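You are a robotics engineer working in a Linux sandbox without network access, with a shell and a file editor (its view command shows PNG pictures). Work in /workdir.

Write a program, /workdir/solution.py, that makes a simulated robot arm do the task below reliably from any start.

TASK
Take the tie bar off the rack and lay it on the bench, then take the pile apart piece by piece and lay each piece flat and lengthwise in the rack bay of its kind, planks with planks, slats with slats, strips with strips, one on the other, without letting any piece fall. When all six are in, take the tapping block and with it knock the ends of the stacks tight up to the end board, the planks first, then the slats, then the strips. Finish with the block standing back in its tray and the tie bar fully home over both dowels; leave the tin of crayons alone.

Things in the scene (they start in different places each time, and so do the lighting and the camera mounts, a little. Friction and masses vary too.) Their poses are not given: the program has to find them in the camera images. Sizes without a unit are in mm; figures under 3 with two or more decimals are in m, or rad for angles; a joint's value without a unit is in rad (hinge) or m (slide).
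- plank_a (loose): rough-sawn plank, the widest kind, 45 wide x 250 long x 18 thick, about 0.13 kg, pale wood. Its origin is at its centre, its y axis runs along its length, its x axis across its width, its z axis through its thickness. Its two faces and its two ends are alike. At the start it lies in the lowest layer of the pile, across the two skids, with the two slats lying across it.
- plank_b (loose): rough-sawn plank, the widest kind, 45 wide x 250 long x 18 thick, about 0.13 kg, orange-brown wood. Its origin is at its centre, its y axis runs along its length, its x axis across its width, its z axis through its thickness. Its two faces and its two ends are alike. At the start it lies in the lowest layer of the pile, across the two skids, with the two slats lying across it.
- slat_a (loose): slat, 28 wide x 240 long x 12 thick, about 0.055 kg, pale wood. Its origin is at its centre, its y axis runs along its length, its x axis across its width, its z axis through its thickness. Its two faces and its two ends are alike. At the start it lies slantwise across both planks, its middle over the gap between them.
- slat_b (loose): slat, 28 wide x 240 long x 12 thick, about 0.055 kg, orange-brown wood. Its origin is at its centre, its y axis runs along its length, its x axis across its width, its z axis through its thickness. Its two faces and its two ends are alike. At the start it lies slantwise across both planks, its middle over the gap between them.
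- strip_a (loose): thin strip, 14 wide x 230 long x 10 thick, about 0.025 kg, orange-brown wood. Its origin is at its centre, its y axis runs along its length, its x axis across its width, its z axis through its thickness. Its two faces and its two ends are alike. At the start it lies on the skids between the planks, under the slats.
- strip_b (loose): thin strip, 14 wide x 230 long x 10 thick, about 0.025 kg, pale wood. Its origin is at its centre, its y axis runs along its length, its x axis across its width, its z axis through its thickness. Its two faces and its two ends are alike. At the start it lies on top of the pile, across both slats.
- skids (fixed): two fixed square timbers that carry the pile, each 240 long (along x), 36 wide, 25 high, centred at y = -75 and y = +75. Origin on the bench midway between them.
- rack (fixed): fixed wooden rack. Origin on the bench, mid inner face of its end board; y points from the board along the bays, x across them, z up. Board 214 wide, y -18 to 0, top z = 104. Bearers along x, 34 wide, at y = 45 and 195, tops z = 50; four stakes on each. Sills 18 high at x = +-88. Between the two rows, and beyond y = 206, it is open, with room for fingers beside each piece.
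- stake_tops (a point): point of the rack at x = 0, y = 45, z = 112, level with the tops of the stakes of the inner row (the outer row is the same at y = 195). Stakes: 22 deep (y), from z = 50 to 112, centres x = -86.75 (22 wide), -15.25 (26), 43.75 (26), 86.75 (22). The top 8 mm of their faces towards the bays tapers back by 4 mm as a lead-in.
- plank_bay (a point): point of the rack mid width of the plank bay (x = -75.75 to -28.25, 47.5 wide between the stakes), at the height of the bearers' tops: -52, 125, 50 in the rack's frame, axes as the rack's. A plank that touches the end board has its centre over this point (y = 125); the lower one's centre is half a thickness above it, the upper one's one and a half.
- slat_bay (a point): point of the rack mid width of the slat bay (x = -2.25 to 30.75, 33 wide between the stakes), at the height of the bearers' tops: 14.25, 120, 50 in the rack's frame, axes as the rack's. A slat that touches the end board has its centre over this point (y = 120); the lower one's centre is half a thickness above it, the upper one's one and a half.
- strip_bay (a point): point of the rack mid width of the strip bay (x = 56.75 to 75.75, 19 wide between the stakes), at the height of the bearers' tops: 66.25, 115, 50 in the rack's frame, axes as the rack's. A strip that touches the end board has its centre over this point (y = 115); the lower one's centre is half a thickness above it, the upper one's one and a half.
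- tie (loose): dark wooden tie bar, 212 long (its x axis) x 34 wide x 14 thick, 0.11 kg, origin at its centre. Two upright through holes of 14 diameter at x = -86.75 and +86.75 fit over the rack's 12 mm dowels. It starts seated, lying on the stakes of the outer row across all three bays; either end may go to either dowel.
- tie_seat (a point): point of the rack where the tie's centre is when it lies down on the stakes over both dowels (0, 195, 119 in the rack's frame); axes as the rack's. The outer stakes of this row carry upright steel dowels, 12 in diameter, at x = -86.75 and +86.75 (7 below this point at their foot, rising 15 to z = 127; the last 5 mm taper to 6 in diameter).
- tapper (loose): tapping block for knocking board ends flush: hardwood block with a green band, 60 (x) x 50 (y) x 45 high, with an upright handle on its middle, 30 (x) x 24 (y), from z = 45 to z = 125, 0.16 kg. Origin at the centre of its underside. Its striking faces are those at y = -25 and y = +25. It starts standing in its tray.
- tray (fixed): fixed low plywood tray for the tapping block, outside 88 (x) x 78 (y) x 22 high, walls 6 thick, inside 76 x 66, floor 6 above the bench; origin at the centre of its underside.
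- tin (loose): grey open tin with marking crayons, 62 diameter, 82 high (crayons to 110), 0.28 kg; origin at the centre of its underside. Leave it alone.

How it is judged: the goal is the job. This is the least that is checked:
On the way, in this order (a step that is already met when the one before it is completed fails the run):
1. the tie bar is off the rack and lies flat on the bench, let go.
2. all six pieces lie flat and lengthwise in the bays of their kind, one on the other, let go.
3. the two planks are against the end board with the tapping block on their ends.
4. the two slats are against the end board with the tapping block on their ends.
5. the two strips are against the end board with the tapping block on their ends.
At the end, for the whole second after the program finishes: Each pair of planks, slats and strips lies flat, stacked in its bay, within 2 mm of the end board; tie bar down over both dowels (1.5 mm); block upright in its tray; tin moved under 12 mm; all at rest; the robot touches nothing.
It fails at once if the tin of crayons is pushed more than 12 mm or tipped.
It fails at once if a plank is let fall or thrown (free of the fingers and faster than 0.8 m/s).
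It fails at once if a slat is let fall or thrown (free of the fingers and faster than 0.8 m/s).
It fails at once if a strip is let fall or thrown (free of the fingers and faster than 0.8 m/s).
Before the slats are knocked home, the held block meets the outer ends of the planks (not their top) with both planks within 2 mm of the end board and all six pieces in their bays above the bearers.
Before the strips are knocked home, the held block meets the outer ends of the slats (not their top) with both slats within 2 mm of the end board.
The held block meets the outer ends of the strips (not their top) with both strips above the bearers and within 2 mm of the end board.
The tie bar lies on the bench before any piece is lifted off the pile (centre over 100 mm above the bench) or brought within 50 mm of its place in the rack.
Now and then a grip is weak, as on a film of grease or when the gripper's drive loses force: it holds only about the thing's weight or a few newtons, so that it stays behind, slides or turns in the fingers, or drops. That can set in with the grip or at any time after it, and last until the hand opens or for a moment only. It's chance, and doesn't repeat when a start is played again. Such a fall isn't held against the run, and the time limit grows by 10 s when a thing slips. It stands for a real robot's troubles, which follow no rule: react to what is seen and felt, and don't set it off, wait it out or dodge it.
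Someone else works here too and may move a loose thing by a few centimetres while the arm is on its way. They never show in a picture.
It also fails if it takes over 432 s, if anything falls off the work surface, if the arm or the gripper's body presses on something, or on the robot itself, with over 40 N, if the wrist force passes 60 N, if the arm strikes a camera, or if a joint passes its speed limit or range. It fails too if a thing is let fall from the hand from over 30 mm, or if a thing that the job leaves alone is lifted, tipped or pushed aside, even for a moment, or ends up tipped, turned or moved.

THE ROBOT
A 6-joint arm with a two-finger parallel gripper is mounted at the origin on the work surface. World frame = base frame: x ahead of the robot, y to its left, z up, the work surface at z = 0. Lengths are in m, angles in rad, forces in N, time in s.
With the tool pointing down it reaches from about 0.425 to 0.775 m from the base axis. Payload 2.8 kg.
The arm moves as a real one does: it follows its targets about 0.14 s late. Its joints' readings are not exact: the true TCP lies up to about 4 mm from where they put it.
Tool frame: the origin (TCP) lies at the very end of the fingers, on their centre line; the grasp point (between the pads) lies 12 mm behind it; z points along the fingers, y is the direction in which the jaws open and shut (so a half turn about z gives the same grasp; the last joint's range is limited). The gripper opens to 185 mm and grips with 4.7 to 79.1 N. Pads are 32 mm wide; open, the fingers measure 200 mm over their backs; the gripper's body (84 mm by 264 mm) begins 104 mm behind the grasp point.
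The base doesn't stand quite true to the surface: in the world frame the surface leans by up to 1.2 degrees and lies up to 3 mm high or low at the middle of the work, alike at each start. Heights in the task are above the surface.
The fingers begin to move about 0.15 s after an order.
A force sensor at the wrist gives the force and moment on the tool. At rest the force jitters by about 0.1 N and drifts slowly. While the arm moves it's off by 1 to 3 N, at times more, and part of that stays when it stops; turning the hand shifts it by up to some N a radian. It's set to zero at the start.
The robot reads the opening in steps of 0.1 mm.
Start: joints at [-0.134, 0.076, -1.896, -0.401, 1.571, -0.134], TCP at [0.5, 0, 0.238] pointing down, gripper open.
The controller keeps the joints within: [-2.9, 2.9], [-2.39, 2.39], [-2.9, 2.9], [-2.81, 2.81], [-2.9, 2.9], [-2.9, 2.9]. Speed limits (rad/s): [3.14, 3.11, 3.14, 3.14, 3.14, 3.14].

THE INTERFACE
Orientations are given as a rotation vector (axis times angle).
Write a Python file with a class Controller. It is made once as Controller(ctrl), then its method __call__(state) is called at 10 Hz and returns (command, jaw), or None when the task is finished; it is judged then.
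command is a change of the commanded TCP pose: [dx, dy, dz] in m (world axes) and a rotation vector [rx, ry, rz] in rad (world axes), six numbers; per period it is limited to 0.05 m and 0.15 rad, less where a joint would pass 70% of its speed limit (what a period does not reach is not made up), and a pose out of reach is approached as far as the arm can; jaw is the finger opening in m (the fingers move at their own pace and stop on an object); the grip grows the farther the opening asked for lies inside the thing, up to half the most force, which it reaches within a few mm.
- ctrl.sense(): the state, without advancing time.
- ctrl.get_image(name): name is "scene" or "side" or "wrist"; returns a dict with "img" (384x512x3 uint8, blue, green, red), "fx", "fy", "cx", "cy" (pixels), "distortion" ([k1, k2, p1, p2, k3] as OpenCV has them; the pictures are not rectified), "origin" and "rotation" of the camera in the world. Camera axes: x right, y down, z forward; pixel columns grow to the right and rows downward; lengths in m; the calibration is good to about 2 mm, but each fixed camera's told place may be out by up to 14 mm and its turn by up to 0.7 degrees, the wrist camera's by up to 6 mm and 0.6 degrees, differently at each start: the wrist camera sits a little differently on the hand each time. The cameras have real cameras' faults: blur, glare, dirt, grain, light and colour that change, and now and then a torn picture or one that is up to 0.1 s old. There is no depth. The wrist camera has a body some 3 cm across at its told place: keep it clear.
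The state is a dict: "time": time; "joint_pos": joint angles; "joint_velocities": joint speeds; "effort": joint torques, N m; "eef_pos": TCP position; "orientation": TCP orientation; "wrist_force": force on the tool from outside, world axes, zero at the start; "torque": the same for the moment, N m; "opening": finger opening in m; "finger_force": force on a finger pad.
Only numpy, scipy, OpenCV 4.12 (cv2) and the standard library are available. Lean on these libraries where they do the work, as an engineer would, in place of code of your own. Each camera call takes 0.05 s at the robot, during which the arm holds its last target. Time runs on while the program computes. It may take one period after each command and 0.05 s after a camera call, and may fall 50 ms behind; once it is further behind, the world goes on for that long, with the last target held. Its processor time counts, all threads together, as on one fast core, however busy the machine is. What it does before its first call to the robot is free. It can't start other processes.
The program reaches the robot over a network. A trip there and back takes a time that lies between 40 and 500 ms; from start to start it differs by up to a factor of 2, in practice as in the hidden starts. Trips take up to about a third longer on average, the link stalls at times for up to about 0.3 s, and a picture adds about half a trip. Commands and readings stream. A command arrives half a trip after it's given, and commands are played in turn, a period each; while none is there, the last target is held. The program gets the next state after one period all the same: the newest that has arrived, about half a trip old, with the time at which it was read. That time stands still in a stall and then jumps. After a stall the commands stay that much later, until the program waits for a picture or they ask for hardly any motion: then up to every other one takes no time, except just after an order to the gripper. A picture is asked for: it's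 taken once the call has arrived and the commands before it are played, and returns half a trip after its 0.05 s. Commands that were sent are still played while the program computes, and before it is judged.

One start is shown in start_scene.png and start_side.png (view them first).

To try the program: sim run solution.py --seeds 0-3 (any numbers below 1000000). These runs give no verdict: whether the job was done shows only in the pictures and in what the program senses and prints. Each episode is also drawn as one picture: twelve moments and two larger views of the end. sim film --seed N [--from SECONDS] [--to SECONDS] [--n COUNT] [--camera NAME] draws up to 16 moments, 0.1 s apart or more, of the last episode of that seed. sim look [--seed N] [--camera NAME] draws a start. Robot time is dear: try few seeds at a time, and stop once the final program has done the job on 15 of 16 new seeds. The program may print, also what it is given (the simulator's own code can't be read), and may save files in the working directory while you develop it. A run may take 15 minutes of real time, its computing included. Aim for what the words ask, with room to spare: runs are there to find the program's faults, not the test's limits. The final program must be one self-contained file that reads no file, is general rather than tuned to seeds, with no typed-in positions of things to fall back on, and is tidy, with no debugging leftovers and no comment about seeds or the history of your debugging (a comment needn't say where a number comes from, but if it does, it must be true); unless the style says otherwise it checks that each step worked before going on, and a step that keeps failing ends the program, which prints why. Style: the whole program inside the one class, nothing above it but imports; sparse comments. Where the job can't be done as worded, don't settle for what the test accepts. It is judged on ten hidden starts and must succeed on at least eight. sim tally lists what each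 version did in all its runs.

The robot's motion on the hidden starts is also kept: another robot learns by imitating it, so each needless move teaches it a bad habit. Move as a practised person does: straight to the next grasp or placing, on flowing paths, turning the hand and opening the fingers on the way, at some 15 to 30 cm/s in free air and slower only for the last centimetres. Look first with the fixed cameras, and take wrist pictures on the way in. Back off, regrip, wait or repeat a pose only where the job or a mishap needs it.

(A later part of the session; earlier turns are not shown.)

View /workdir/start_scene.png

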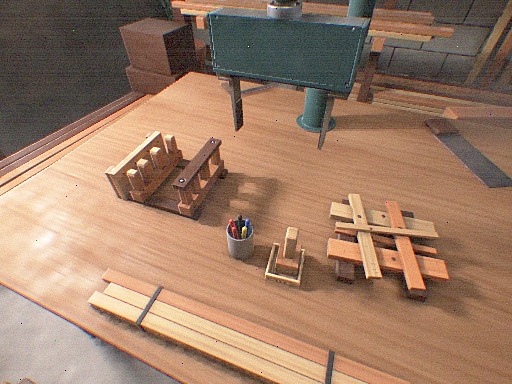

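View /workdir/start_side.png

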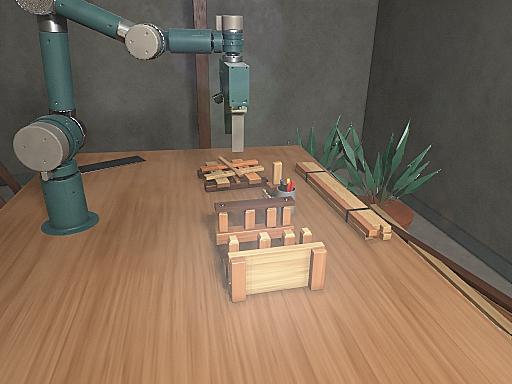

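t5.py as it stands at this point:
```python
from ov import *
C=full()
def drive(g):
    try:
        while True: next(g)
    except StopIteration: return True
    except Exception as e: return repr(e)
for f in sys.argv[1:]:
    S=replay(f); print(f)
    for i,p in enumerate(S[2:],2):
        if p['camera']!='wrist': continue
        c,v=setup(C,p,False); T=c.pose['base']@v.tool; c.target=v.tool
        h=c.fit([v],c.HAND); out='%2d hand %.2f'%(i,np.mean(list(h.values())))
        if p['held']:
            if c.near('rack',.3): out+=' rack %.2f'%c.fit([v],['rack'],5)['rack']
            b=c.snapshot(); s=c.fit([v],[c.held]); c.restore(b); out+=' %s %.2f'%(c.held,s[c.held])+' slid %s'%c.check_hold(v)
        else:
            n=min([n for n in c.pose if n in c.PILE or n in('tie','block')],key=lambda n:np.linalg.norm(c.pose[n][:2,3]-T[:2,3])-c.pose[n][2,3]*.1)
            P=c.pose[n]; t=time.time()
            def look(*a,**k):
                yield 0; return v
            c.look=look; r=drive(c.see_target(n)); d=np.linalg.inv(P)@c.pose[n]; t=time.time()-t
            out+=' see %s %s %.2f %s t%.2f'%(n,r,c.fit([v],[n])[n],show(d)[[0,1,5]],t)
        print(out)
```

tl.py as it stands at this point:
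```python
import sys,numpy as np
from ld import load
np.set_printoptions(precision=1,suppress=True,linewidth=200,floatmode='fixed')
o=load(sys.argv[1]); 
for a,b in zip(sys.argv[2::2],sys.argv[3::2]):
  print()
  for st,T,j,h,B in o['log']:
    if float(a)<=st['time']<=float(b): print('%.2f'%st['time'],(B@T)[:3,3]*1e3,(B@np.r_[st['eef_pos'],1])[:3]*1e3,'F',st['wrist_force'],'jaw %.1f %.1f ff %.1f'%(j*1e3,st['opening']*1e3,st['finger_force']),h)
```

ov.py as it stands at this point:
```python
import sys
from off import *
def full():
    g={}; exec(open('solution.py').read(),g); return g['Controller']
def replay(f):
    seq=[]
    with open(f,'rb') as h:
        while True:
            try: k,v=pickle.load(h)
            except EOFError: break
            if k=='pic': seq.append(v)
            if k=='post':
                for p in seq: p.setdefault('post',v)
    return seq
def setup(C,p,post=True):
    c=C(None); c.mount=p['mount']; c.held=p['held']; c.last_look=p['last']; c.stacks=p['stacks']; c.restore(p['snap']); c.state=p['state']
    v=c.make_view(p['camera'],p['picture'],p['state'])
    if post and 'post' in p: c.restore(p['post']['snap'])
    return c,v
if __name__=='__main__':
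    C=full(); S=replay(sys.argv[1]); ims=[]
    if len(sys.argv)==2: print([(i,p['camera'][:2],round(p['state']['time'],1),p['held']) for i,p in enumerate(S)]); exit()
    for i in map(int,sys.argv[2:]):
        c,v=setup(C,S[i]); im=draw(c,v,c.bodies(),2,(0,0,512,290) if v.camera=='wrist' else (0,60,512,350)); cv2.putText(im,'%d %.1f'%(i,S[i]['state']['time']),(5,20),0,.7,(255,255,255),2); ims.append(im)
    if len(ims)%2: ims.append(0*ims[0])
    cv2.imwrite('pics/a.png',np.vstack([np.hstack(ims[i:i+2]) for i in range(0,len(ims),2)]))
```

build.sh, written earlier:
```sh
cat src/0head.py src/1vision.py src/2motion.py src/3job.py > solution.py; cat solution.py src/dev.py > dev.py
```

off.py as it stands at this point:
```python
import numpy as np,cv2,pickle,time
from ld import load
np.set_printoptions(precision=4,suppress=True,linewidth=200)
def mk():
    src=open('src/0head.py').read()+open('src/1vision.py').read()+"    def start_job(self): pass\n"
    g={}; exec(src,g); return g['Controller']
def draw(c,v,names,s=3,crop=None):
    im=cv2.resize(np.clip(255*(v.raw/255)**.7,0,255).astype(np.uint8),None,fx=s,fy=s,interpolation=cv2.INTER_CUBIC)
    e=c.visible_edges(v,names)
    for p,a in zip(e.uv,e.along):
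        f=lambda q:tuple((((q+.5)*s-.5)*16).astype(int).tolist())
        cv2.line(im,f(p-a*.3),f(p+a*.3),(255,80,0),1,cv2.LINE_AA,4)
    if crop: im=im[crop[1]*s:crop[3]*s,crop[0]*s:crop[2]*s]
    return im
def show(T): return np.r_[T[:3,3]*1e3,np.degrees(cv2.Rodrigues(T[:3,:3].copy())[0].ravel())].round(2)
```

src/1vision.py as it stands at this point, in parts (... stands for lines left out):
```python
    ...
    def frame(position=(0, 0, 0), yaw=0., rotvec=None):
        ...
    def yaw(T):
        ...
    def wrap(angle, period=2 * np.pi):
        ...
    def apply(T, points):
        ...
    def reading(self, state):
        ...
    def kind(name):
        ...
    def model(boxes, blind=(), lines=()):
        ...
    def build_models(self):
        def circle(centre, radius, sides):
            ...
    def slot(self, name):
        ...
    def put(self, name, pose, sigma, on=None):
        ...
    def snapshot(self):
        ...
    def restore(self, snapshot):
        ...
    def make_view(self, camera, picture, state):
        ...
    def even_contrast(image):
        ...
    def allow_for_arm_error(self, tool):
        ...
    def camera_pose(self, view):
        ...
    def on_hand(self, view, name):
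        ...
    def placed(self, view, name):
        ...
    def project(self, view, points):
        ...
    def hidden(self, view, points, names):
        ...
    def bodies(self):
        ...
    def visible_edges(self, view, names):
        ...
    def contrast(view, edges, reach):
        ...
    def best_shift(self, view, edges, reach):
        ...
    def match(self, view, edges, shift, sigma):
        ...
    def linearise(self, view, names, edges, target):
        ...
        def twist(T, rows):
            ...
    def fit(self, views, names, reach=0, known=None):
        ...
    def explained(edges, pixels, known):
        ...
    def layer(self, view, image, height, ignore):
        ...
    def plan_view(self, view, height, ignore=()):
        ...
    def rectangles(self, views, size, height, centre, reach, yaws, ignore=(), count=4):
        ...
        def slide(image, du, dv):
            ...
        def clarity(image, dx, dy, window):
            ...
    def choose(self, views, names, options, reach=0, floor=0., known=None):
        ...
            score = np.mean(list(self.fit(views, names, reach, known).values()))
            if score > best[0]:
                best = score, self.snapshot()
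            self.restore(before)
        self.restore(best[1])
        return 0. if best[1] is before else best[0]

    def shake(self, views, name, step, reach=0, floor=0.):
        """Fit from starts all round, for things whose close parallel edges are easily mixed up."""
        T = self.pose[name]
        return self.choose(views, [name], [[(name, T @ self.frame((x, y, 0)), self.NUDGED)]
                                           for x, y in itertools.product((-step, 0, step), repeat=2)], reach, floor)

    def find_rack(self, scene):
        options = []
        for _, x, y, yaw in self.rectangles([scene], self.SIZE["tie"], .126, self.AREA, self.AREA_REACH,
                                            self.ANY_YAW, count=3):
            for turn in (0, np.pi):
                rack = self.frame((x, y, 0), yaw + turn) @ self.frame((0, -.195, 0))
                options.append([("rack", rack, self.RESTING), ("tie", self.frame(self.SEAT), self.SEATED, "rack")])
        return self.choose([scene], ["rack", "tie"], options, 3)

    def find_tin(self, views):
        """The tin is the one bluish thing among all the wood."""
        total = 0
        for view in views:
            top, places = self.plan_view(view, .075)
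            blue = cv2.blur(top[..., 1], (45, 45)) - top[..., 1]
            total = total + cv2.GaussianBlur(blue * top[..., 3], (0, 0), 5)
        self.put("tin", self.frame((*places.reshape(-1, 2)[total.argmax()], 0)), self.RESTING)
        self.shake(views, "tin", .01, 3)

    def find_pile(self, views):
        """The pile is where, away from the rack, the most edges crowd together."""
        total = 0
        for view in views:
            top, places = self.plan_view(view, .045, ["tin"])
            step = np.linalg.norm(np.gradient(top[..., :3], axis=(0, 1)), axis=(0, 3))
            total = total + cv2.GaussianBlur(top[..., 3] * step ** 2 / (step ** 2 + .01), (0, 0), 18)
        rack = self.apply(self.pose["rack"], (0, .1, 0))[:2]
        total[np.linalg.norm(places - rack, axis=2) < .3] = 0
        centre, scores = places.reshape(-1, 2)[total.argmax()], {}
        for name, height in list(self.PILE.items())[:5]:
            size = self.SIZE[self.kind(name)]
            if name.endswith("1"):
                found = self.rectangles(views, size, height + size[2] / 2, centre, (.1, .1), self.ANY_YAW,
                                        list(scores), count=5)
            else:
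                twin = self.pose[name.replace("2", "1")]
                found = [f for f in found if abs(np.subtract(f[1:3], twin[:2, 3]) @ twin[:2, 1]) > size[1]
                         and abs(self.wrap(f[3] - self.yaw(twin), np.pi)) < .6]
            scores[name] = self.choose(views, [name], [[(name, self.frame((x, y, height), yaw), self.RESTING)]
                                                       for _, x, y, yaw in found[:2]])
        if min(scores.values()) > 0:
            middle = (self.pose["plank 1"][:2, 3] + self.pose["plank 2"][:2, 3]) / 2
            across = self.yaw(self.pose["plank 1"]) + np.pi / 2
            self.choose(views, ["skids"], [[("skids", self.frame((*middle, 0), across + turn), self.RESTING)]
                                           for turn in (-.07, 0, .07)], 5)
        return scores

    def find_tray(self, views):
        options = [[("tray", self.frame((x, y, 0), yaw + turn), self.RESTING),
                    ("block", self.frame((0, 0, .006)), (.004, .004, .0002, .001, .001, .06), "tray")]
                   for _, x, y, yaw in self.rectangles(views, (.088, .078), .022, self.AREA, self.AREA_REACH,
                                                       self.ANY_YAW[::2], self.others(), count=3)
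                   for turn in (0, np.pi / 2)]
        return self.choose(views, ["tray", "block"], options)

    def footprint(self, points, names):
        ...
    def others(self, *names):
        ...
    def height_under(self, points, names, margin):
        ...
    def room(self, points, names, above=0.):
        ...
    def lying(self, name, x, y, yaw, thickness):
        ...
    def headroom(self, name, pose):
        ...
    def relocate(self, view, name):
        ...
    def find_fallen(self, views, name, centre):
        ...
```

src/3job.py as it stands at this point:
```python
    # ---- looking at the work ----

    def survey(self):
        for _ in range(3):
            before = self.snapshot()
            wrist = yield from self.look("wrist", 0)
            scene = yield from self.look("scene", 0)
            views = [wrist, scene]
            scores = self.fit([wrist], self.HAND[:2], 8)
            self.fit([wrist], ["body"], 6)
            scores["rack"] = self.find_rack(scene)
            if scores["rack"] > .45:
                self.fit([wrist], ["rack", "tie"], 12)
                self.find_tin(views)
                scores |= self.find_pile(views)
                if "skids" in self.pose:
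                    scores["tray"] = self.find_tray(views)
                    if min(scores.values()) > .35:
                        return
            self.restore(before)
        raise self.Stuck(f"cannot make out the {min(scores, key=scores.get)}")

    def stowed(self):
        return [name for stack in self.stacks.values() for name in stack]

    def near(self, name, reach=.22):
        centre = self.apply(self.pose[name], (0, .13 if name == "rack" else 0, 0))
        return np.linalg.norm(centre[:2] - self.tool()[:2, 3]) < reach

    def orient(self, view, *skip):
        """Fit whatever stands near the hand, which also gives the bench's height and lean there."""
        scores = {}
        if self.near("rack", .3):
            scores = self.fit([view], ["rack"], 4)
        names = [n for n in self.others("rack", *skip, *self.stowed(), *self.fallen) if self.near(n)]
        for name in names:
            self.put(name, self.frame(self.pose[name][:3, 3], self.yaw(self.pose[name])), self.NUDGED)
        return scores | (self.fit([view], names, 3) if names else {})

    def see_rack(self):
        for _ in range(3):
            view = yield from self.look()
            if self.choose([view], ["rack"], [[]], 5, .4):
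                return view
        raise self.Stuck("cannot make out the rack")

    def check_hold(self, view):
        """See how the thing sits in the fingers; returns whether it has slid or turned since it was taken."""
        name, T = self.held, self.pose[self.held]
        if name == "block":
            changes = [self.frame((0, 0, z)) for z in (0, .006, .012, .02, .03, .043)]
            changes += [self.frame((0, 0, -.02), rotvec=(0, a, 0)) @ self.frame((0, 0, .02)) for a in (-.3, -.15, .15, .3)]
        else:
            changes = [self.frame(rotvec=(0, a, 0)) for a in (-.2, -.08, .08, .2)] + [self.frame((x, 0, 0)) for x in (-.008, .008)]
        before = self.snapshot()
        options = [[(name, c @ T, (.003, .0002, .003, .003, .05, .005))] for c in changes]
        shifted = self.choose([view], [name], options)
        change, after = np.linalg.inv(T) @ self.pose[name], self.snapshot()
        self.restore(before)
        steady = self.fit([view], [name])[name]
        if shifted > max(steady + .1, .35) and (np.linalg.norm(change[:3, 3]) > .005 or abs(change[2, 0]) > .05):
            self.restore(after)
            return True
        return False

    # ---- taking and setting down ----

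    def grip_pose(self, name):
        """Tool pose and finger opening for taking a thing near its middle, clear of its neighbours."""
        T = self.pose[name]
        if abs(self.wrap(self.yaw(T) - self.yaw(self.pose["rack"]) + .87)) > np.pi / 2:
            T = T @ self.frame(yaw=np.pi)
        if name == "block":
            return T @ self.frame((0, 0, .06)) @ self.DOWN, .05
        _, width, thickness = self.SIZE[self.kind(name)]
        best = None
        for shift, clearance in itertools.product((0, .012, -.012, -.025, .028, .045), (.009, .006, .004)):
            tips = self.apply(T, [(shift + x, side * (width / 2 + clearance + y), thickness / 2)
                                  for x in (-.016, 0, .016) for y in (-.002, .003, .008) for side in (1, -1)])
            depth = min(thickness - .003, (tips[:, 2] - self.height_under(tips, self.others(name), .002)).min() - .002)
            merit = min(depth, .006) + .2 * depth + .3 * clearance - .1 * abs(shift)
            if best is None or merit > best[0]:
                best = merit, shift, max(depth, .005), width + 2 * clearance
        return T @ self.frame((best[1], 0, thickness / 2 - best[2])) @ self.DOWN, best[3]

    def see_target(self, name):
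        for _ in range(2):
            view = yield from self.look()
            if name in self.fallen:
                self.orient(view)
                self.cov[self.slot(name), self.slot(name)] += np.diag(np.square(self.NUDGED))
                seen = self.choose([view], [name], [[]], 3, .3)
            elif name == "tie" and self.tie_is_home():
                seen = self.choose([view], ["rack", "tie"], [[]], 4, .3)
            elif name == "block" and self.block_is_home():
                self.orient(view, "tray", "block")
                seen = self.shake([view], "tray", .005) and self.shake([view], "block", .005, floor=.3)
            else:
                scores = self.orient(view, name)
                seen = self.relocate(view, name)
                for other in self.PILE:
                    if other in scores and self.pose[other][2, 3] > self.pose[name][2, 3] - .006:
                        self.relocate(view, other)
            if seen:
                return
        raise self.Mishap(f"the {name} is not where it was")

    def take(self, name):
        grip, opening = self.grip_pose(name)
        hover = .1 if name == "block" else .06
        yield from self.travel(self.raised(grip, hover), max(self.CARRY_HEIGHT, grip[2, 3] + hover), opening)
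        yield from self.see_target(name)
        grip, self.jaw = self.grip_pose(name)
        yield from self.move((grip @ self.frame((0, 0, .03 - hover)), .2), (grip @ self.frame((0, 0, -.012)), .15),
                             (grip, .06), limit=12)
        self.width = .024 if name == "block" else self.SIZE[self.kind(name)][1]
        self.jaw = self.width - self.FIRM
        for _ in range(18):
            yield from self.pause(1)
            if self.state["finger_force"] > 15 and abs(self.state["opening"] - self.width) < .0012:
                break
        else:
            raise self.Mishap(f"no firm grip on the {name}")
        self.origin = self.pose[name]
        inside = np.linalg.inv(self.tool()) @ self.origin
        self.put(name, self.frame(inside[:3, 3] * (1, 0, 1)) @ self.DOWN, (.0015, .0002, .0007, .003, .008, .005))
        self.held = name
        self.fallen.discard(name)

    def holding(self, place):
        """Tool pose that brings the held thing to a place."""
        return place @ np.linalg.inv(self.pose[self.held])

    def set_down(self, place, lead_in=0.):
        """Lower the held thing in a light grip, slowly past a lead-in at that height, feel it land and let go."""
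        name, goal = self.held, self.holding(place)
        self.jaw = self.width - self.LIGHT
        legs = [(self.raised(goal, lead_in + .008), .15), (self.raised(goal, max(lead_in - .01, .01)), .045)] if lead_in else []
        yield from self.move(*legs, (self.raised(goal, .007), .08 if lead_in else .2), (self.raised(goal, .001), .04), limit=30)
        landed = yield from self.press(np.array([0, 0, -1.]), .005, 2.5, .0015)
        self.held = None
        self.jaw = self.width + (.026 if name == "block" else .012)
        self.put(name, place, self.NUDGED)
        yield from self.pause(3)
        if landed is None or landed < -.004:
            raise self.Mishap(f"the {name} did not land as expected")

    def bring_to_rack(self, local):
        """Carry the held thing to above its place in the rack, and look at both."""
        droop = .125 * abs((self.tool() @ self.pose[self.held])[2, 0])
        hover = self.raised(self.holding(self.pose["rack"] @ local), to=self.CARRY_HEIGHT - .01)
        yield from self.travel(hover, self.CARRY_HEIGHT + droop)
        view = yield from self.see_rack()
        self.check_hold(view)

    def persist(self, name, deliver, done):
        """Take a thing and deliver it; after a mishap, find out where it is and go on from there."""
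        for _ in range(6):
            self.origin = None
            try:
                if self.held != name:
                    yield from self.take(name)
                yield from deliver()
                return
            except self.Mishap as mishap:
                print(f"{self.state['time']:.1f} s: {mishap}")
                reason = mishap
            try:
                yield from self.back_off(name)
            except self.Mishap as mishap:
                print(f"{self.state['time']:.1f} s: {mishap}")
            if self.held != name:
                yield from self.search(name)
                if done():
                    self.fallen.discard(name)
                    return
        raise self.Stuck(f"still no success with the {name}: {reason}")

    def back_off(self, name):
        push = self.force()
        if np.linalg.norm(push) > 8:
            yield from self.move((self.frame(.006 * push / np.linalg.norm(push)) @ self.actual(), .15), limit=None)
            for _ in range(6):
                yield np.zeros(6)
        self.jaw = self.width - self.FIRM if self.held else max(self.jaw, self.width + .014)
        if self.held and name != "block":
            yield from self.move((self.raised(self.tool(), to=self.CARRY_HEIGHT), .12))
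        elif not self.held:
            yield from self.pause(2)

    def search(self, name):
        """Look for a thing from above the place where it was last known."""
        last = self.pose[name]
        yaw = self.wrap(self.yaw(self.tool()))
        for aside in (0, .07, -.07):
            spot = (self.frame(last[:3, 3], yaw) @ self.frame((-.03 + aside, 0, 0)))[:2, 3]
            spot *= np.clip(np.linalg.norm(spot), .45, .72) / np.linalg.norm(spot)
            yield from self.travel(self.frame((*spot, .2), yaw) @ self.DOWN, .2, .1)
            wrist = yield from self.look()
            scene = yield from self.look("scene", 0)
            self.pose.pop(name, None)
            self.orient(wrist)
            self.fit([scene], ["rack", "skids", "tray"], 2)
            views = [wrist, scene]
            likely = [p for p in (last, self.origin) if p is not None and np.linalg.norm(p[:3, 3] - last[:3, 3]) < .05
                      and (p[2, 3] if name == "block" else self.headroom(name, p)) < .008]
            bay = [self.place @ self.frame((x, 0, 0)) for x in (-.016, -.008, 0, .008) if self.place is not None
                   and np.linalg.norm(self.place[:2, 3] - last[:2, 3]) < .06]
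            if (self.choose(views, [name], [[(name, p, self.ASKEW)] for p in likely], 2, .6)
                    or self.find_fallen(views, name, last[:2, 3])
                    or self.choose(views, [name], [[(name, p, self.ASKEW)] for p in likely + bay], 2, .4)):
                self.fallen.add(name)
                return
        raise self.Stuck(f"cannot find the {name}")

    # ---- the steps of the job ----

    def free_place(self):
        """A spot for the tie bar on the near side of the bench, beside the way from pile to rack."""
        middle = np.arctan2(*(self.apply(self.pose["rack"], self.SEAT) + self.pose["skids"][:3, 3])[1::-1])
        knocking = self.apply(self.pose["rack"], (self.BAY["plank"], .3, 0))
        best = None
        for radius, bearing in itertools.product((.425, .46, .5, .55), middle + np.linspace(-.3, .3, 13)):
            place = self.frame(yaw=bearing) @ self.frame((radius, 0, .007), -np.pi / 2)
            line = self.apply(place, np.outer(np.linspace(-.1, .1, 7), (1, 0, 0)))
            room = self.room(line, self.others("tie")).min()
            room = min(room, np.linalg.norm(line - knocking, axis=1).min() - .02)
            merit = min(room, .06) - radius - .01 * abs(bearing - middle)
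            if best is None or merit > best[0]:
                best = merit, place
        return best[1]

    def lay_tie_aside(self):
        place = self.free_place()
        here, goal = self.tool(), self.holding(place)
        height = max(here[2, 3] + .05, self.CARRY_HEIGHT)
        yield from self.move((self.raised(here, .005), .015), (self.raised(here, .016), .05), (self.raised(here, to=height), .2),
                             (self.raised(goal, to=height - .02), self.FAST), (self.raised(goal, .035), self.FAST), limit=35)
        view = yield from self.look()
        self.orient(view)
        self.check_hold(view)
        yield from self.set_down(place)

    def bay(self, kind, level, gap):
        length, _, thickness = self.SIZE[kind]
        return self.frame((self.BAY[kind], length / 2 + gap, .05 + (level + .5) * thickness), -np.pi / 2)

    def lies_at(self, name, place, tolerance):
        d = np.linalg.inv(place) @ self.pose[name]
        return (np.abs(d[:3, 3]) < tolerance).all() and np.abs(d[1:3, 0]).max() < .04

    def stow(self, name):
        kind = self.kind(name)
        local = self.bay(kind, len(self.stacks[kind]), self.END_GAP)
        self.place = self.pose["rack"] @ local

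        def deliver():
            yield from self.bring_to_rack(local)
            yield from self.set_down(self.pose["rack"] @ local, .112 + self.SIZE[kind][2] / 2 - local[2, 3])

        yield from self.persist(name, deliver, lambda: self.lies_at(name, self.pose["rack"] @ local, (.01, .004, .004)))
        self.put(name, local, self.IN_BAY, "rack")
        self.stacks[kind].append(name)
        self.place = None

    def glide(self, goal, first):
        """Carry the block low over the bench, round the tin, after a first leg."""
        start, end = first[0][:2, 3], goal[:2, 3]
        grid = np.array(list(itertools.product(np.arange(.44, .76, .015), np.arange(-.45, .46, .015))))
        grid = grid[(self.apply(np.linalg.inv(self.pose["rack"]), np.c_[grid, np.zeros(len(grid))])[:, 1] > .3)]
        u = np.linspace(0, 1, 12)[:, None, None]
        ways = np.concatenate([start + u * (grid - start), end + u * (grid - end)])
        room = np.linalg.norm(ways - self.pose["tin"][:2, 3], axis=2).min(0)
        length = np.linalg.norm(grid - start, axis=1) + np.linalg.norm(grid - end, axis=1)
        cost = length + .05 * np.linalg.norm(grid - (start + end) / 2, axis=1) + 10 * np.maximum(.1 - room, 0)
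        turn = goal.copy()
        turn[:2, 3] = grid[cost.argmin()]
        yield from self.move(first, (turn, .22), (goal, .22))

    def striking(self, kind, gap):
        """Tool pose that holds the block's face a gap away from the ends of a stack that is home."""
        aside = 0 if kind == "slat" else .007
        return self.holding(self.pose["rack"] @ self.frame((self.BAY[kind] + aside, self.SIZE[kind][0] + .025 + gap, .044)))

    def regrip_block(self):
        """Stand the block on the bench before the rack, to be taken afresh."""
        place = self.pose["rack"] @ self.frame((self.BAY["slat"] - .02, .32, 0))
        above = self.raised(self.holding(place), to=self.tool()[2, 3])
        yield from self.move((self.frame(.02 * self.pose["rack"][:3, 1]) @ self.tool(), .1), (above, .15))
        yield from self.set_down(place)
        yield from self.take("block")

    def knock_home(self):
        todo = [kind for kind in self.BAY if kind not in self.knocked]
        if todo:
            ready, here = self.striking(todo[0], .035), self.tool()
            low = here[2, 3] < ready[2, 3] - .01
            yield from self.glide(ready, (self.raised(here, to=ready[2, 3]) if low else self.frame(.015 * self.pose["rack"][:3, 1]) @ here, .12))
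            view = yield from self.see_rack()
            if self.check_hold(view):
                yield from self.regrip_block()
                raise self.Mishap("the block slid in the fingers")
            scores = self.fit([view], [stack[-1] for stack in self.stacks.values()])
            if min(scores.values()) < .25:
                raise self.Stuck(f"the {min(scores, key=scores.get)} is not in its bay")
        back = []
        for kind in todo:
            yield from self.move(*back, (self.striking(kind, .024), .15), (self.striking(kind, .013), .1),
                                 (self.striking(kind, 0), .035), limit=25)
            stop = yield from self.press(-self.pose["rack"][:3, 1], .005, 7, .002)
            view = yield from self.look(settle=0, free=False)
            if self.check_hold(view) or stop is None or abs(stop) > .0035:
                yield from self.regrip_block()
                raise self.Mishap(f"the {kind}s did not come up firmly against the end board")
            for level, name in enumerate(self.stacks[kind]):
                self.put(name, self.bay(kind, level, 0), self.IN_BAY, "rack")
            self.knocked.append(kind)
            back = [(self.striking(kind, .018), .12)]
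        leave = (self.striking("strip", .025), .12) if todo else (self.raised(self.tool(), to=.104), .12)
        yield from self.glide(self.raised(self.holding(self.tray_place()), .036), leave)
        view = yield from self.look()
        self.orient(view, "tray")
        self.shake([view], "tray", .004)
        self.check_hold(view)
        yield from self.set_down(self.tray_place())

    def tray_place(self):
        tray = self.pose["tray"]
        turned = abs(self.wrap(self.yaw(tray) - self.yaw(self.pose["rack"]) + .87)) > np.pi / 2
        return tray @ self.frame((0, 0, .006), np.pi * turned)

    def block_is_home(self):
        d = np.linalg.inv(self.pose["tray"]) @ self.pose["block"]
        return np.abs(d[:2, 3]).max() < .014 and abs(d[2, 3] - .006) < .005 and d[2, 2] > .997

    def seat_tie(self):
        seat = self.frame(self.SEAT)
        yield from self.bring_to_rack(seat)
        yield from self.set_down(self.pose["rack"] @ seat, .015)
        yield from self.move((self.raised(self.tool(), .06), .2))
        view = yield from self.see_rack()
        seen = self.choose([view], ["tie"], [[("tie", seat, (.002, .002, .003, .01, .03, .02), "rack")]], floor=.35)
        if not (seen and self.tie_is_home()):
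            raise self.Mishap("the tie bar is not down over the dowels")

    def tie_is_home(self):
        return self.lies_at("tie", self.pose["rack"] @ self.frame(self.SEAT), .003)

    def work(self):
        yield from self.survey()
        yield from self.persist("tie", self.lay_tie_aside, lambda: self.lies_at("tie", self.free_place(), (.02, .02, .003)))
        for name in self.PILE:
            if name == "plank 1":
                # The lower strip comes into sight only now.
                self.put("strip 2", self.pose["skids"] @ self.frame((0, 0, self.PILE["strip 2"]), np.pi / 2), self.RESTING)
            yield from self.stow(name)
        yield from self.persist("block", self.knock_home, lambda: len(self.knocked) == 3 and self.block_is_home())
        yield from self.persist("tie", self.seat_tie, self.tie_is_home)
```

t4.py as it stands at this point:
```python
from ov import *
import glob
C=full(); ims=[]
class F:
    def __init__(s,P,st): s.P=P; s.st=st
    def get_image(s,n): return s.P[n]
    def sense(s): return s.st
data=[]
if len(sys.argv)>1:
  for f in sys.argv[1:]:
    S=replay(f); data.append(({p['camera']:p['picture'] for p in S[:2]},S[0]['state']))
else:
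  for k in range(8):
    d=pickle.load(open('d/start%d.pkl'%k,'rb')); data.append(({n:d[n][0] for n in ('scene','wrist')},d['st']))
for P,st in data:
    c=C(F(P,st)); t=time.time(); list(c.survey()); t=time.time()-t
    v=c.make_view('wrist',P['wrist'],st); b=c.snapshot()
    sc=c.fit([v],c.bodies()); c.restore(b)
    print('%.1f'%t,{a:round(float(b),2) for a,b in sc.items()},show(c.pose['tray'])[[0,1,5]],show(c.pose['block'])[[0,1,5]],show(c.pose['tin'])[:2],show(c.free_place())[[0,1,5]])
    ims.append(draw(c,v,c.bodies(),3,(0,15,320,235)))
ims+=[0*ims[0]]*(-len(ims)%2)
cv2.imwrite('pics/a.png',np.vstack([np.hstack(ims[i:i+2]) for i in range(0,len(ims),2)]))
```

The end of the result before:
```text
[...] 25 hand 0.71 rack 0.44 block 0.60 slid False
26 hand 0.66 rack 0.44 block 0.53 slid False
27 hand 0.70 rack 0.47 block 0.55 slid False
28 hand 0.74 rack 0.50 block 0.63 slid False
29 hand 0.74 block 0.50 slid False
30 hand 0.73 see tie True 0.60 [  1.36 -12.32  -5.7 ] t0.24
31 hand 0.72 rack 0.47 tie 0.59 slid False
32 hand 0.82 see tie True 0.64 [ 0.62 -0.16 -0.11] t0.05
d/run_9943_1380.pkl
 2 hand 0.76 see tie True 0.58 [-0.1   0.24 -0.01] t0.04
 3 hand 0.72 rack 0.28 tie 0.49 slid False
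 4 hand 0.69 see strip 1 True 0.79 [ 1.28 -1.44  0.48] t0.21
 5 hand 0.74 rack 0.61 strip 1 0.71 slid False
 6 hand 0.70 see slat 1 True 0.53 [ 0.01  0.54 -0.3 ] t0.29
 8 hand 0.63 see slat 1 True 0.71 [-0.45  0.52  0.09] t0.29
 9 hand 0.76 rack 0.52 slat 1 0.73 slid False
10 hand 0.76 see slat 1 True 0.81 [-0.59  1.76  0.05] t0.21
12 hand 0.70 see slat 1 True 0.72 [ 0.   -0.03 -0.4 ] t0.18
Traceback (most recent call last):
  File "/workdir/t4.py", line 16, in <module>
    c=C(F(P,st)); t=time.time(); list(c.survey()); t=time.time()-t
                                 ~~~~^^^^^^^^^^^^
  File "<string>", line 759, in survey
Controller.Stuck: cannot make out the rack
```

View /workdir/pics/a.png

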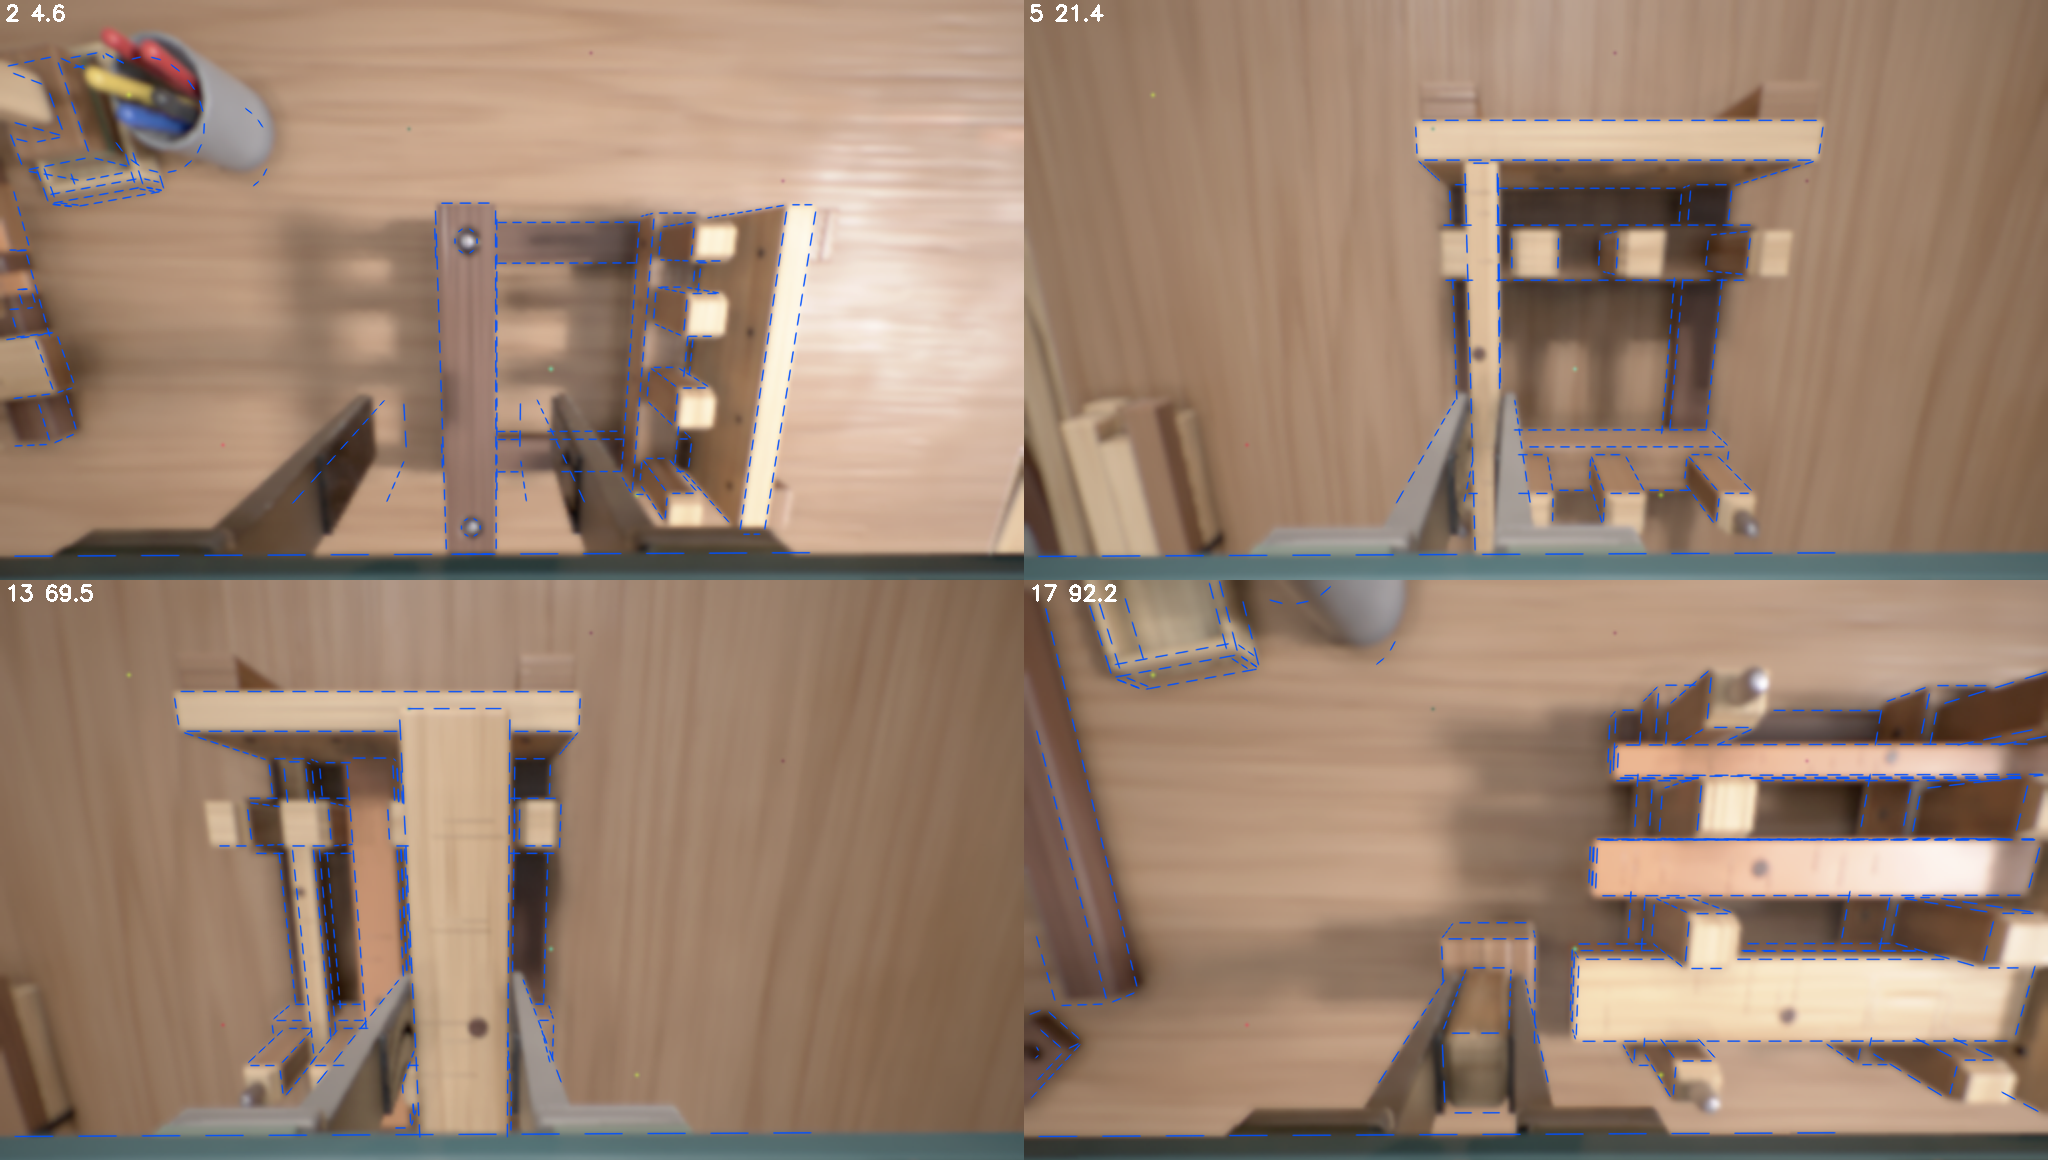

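```bash
cd /workdir; python3 - <<'E'
def rep(s,a,b,n=1):
    assert s.count(a)>=1,a
    return s.replace(a,b)
def cut(s,a,b,new):
    i=s.index(a); j=s.index(b,i) if b else len(s); return s[:i]+new+s[j:]
s=open('src/1vision.py').read()
s=cut(s,"    def find_rack(","    def find_tin",'''    def find_rack(self, scene):
        for _, x, y, yaw in self.rectangles([scene], self.SIZE["tie"], .126, self.AREA, self.AREA_REACH,
                                            self.ANY_YAW, count=20):
            racks = [self.frame((x, y, 0), yaw + turn) @ self.frame((0, -self.SEAT[1], 0)) for turn in (0, np.pi)]
            options = [[("rack", T, self.RESTING), ("tie", self.frame(self.SEAT), self.SEATED, "rack")] for T in racks]
            if score := self.choose([scene], ["rack"], options, 3, .48):
                return score
        return 0.

''')
s=rep(s,'''self.others(), count=3)
                   for turn in (0, np.pi / 2)]
        return self.choose(views, ["tray", "block"], options)''','''self.others(), count=3)
                   for turn in (0, np.pi / 2)]
        return self.choose(views, ["tray", "block"], options, 4)''')
s=cut(s,"    def shake(","    def find_rack",'''    def refit(self, views, name, reach, floor=0.):
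        """Fit from a few turns and all shifts, for things whose close parallel edges are easily mixed up."""
        options = [[(name, self.pose[name] @ self.frame(yaw=turn), self.RESTING)] for turn in (0, -.07, .07)]
        return self.choose(views, [name], options, reach, floor)

''')
s=rep(s,'self.shake(views, "tin", .01, 3)','self.refit(views, "tin", 14)')
s=cut(s,'''            self.choose(views, ["skids"]''',"        return scores\n",'''            self.put("skids", self.frame((*middle, 0), across), self.RESTING)
            self.refit(views, "skids", 5)
''')
open('src/1vision.py','w').write(s)
s=open('src/3job.py').read()
s=rep(s,'self.shake([view], "tray", .005) and self.shake([view], "block", .005, floor=.3)','self.refit([view], "tray", 6) and self.refit([view], "block", 6, .3)')
s=rep(s,'self.shake([view], "tray", .004)','self.refit([view], "tray", 5)')
s=rep(s,'if scores["rack"] > .45:','if scores["rack"]:')
s=rep(s,'''        scores = {}
        if self.near("rack", .3):
            scores = self.fit([view], ["rack"], 4)
''','''        if self.near("rack", .3):
            self.choose([view], ["rack"], [[]], 4, .4)
''')
s=rep(s,"return scores | (self.fit([view], names, 3) if names else {})","return self.fit([view], names, 3) if names else {}")
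s=rep(s,"min(room, .06) - radius - .01 *","min(room, .04) - radius - .02 *")
s=rep(s,"self.choose([view], [\"rack\"], [[]], 5, .4)","self.choose([view], [\"rack\"], [[]], 5, .33)")
open('src/3job.py','w').write(s)
E
sh build.sh; sed -i "s/^for P,st in data:/class C(C):\n    def choose(s,v,n,*a,**k):\n        r=super().choose(v,n,*a,**k)\n        if n==['rack']: print('rack%.2f'%r,end=' ')\n        return r\nfor P,st in data:/" t4.py; python3 t4.py; python3 t5.py d/run_9641_1704.pkl d/run_9818_1609.pkl | grep -E "see block|True$"; python3 tl.py d/run_9818_1609.pkl 64.5 68.5 | awk '{print $1,$(NF-6),$(NF-5),$(NF-4),$(NF-2)}' | tr '\n' ';'; python3 ov.py d/run_9818_1609.pkl 15 17
```

View /workdir/pics/a.png

```text
rack0.00 rack0.80 2.6 {'rack': 0.57, 'skids': 0.44, 'tray': 0.68, 'block': 0.53, 'tin': 0.73, 'body': 0.75, 'left': 0.75, 'right': 0.83, 'tie': 0.72, 'strip 1': 0.59, 'slat 1': 0.56, 'slat 2': 0.55, 'plank 1': 0.66, 'plank 2': 0.52} [667.6   85.32   2.64] [664.12  86.86   1.84] [677.65 -21.65] [424.44  21.89 -87.05]
rack0.69 2.4 {'rack': 0.56, 'skids': 0.46, 'tray': 0.64, 'block': 0.5, 'tin': 0.53, 'body': 0.8, 'left': 0.85, 'right': 0.82, 'tie': 0.65, 'strip 1': 0.74, 'slat 1': 0.72, 'slat 2': 0.59, 'plank 1': 0.72, 'plank 2': 0.65} [677.39  83.37   5.  ] [678.53  85.84   7.6 ] [669.64 -30.32] [407.23 121.6  -73.37]
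rack0.67 3.0 {'rack': 0.54, 'skids': 0.49, 'tray': 0.7, 'block': 0.47, 'tin': 0.66, 'body': 0.78, 'left': 0.84, 'right': 0.87, 'tie': 0.68, 'strip 1': 0.73, 'slat 1': 0.61, 'slat 2': 0.65, 'plank 1': 0.73, 'plank 2': 0.52} [673.42  88.38  11.26] [673.86  87.19   8.71] [672.56 -23.6 ] [424.59  18.64 -87.49]
rack0.72 3.4 {'rack': 0.67, 'skids': 0.45, 'tray': 0.66, 'block': 0.46, 'tin': 0.58, 'body': 0.8, 'left': 0.87, 'right': 0.86, 'tie': 0.66, 'strip 1': 0.75, 'slat 1': 0.62, 'slat 2': 0.63, 'plank 1': 0.71, 'plank 2': 0.71} [673.87  85.76  10.18] [675.77  83.77   8.05] [674.61 -24.65] [414.04  95.9  -76.96]
rack0.66 2.7 {'rack': 0.7, 'skids': 0.51, 'tray': 0.68, 'block': 0.48, 'tin': 0.43, 'body': 0.79, 'left': 0.91, 'right': 0.87, 'tie': 0.71, 'strip 1': 0.71, 'slat 1': 0.6, 'slat 2': 0.61, 'plank 1': 0.72, 'plank 2': 0.7} [675.65  79.18   5.96] [673.03  82.24   5.  ] [664.09 -30.24] [424.62  17.94 -87.58]
rack0.71 2.4 {'rack': 0.59, 'skids': 0.46, 'tray': 0.71, 'block': 0.44, 'tin': 0.36, 'body': 0.81, 'left': 0.85, 'right': 0.89, 'tie': 0.73, 'strip 1': 0.72, 'slat 1': 0.6, 'slat 2': 0.62, 'plank 1': 0.73, 'plank 2': 0.59} [667.54 -36.21  -0.97] [668.44 -38.57  -0.64] [658.19  67.31] [424.07  28.05 -86.22]
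rack0.00 rack0.00 rack0.00 rack0.78 3.1 {'rack': 0.59, 'skids': 0.46, 'tray': 0.66, 'block': 0.46, 'tin': 0.5, 'body': 0.77, 'left': 0.89, 'right': 0.88, 'tie': 0.71, 'strip 1': 0.56, 'slat 1': 0.59, 'slat 2': 0.66, 'plank 1': 0.66, 'plank 2': 0.64} [677.59  76.11 176.08] [677.04  75.91 174.16] [664.52 -21.99] [424.91  -8.69 -91.17]
rack0.71 2.5 {'rack': 0.6, 'skids': 0.53, 'tray': 0.67, 'block': 0.49, 'tin': 0.69, 'body': 0.77, 'left': 0.88, 'right': 0.88, 'tie': 0.68, 'strip 1': 0.77, 'slat 1': 0.65, 'slat 2': 0.62, 'plank 1': 0.76, 'plank 2': 0.66} [677.85  83.37 173.43] [675.18  84.84 173.66] [660.41 -23.95] [424.45  21.71 -87.07]
20 hand 0.77 see block True 0.60 [ 3.12  0.68 -1.54] t0.15
25 hand 0.64 see block True 0.59 [-27.51   0.58  -4.52] t0.16
15 hand 0.70 rack 0.48 plank 1 0.68 slid True
22 hand 0.77 see block True 0.47 [ 8.31  1.27 -0.39] t0.13
24 hand 0.71 see block True 0.52 [-27.53  -1.91   4.45] t0.20
awk: cmd. line:1: (FILENAME=- FNR=1) fatal: attempt to access field -6
```

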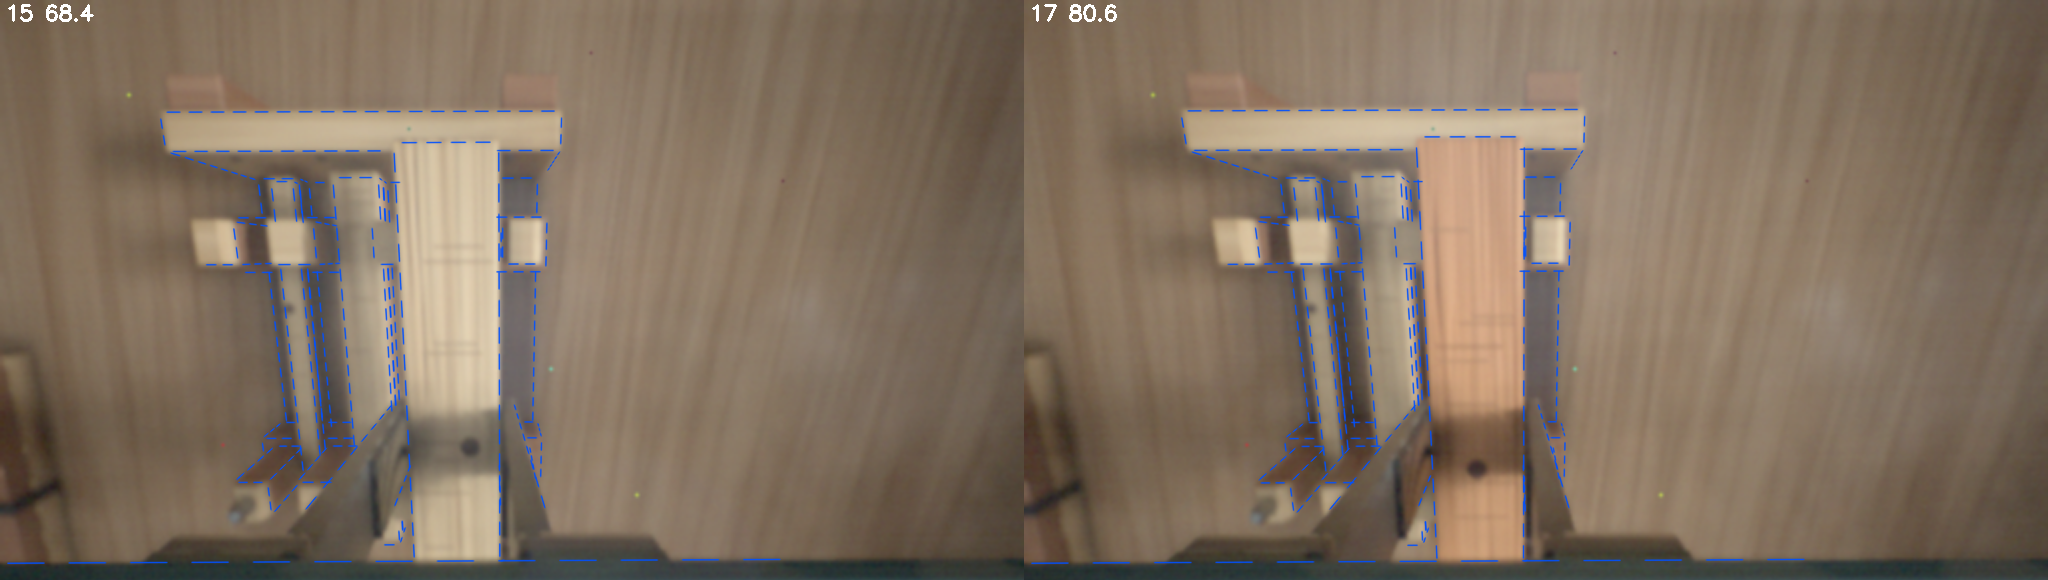

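```bash
cd /workdir; python3 tl.py d/run_9818_1609.pkl 64.5 71.5 | sed 's/\[.*\[.*\] F/ F/' | awk 'NR%2==0'
```

```text
64.53  F [-1.4 -0.0 -0.0] jaw 39.0 63.0 ff 0.0 None
64.74  F [-1.6  0.2  0.3] jaw 39.0 44.8 ff 39.5 plank 1
64.93  F [-1.7  0.2  0.1] jaw 39.0 44.8 ff 39.5 plank 1
65.15  F [-2.7 -0.3  3.8] jaw 39.0 44.8 ff 39.5 plank 1
65.34  F [-1.3 -0.3 -3.0] jaw 39.0 44.8 ff 39.5 plank 1
65.55  F [-1.6  0.8 -4.1] jaw 39.0 44.8 ff 39.5 plank 1
65.67  F [0.0 2.5 0.4] jaw 39.0 44.8 ff 39.5 plank 1
65.92  F [-0.0  0.5 -0.2] jaw 39.0 44.8 ff 39.5 plank 1
66.14  F [-3.1  0.9 -1.0] jaw 39.0 44.8 ff 39.5 plank 1
66.35  F [-0.9  0.4  0.8] jaw 39.0 44.8 ff 39.5 plank 1
66.53  F [-1.5 -0.6 -0.8] jaw 39.0 44.8 ff 39.5 plank 1
66.74  F [-2.2  1.6  0.4] jaw 39.0 44.8 ff 39.5 plank 1
66.94  F [-1.3 -0.5 -1.8] jaw 39.0 44.8 ff 39.5 plank 1
67.15  F [-1.5  2.0  0.6] jaw 39.0 44.8 ff 39.5 plank 1
67.35  F [-1.6 -0.5 -2.3] jaw 39.0 44.8 ff 39.5 plank 1
67.52  F [ 1.2  0.7 -1.2] jaw 39.0 44.8 ff 39.5 plank 1
67.75  F [-1.6 -1.8 -0.5] jaw 39.0 44.8 ff 39.5 plank 1
67.87  F [-1.2 -1.3  0.3] jaw 44.5 44.8 ff 39.5 plank 1
68.71  F [-1.7 -0.2 -0.9] jaw 44.5 44.8 ff 39.5 plank 1
68.95  F [-1.9 -0.1 -0.9] jaw 44.5 44.8 ff 39.5 plank 1
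69.13  F [-2.9  0.7 -2.1] jaw 44.5 44.9 ff 15.9 plank 1
69.33  F [-2.5 -0.3 -1.1] jaw 44.5 44.9 ff 15.9 plank 1
69.53  F [-2.1  0.8 -1.2] jaw 44.5 44.9 ff 15.9 plank 1
69.73  F [-1.4  0.8  0.2] jaw 44.5 44.9 ff 15.9 plank 1
69.94  F [-1.4  1.4 -0.4] jaw 44.5 44.9 ff 15.9 plank 1
70.14  F [-1.1 -0.5 -1.5] jaw 44.5 44.9 ff 15.9 plank 1
70.33  F [-1.9  0.1 -1.1] jaw 44.5 44.9 ff 15.9 plank 1
70.55  F [-1.3 -0.1 -1.1] jaw 44.5 44.9 ff 15.9 plank 1
70.72  F [-1.2  0.2 -1.2] jaw 44.5 44.9 ff 15.9 plank 1
70.94  F [-2.2  0.7  2.1] jaw 44.5 44.9 ff 15.9 plank 1
71.14  F [-2.4 -1.2  2.9] jaw 57.0 44.9 ff 15.9 None
71.29  F [-5.9  3.7 12.0] jaw 57.0 44.9 ff 16.0 None
```

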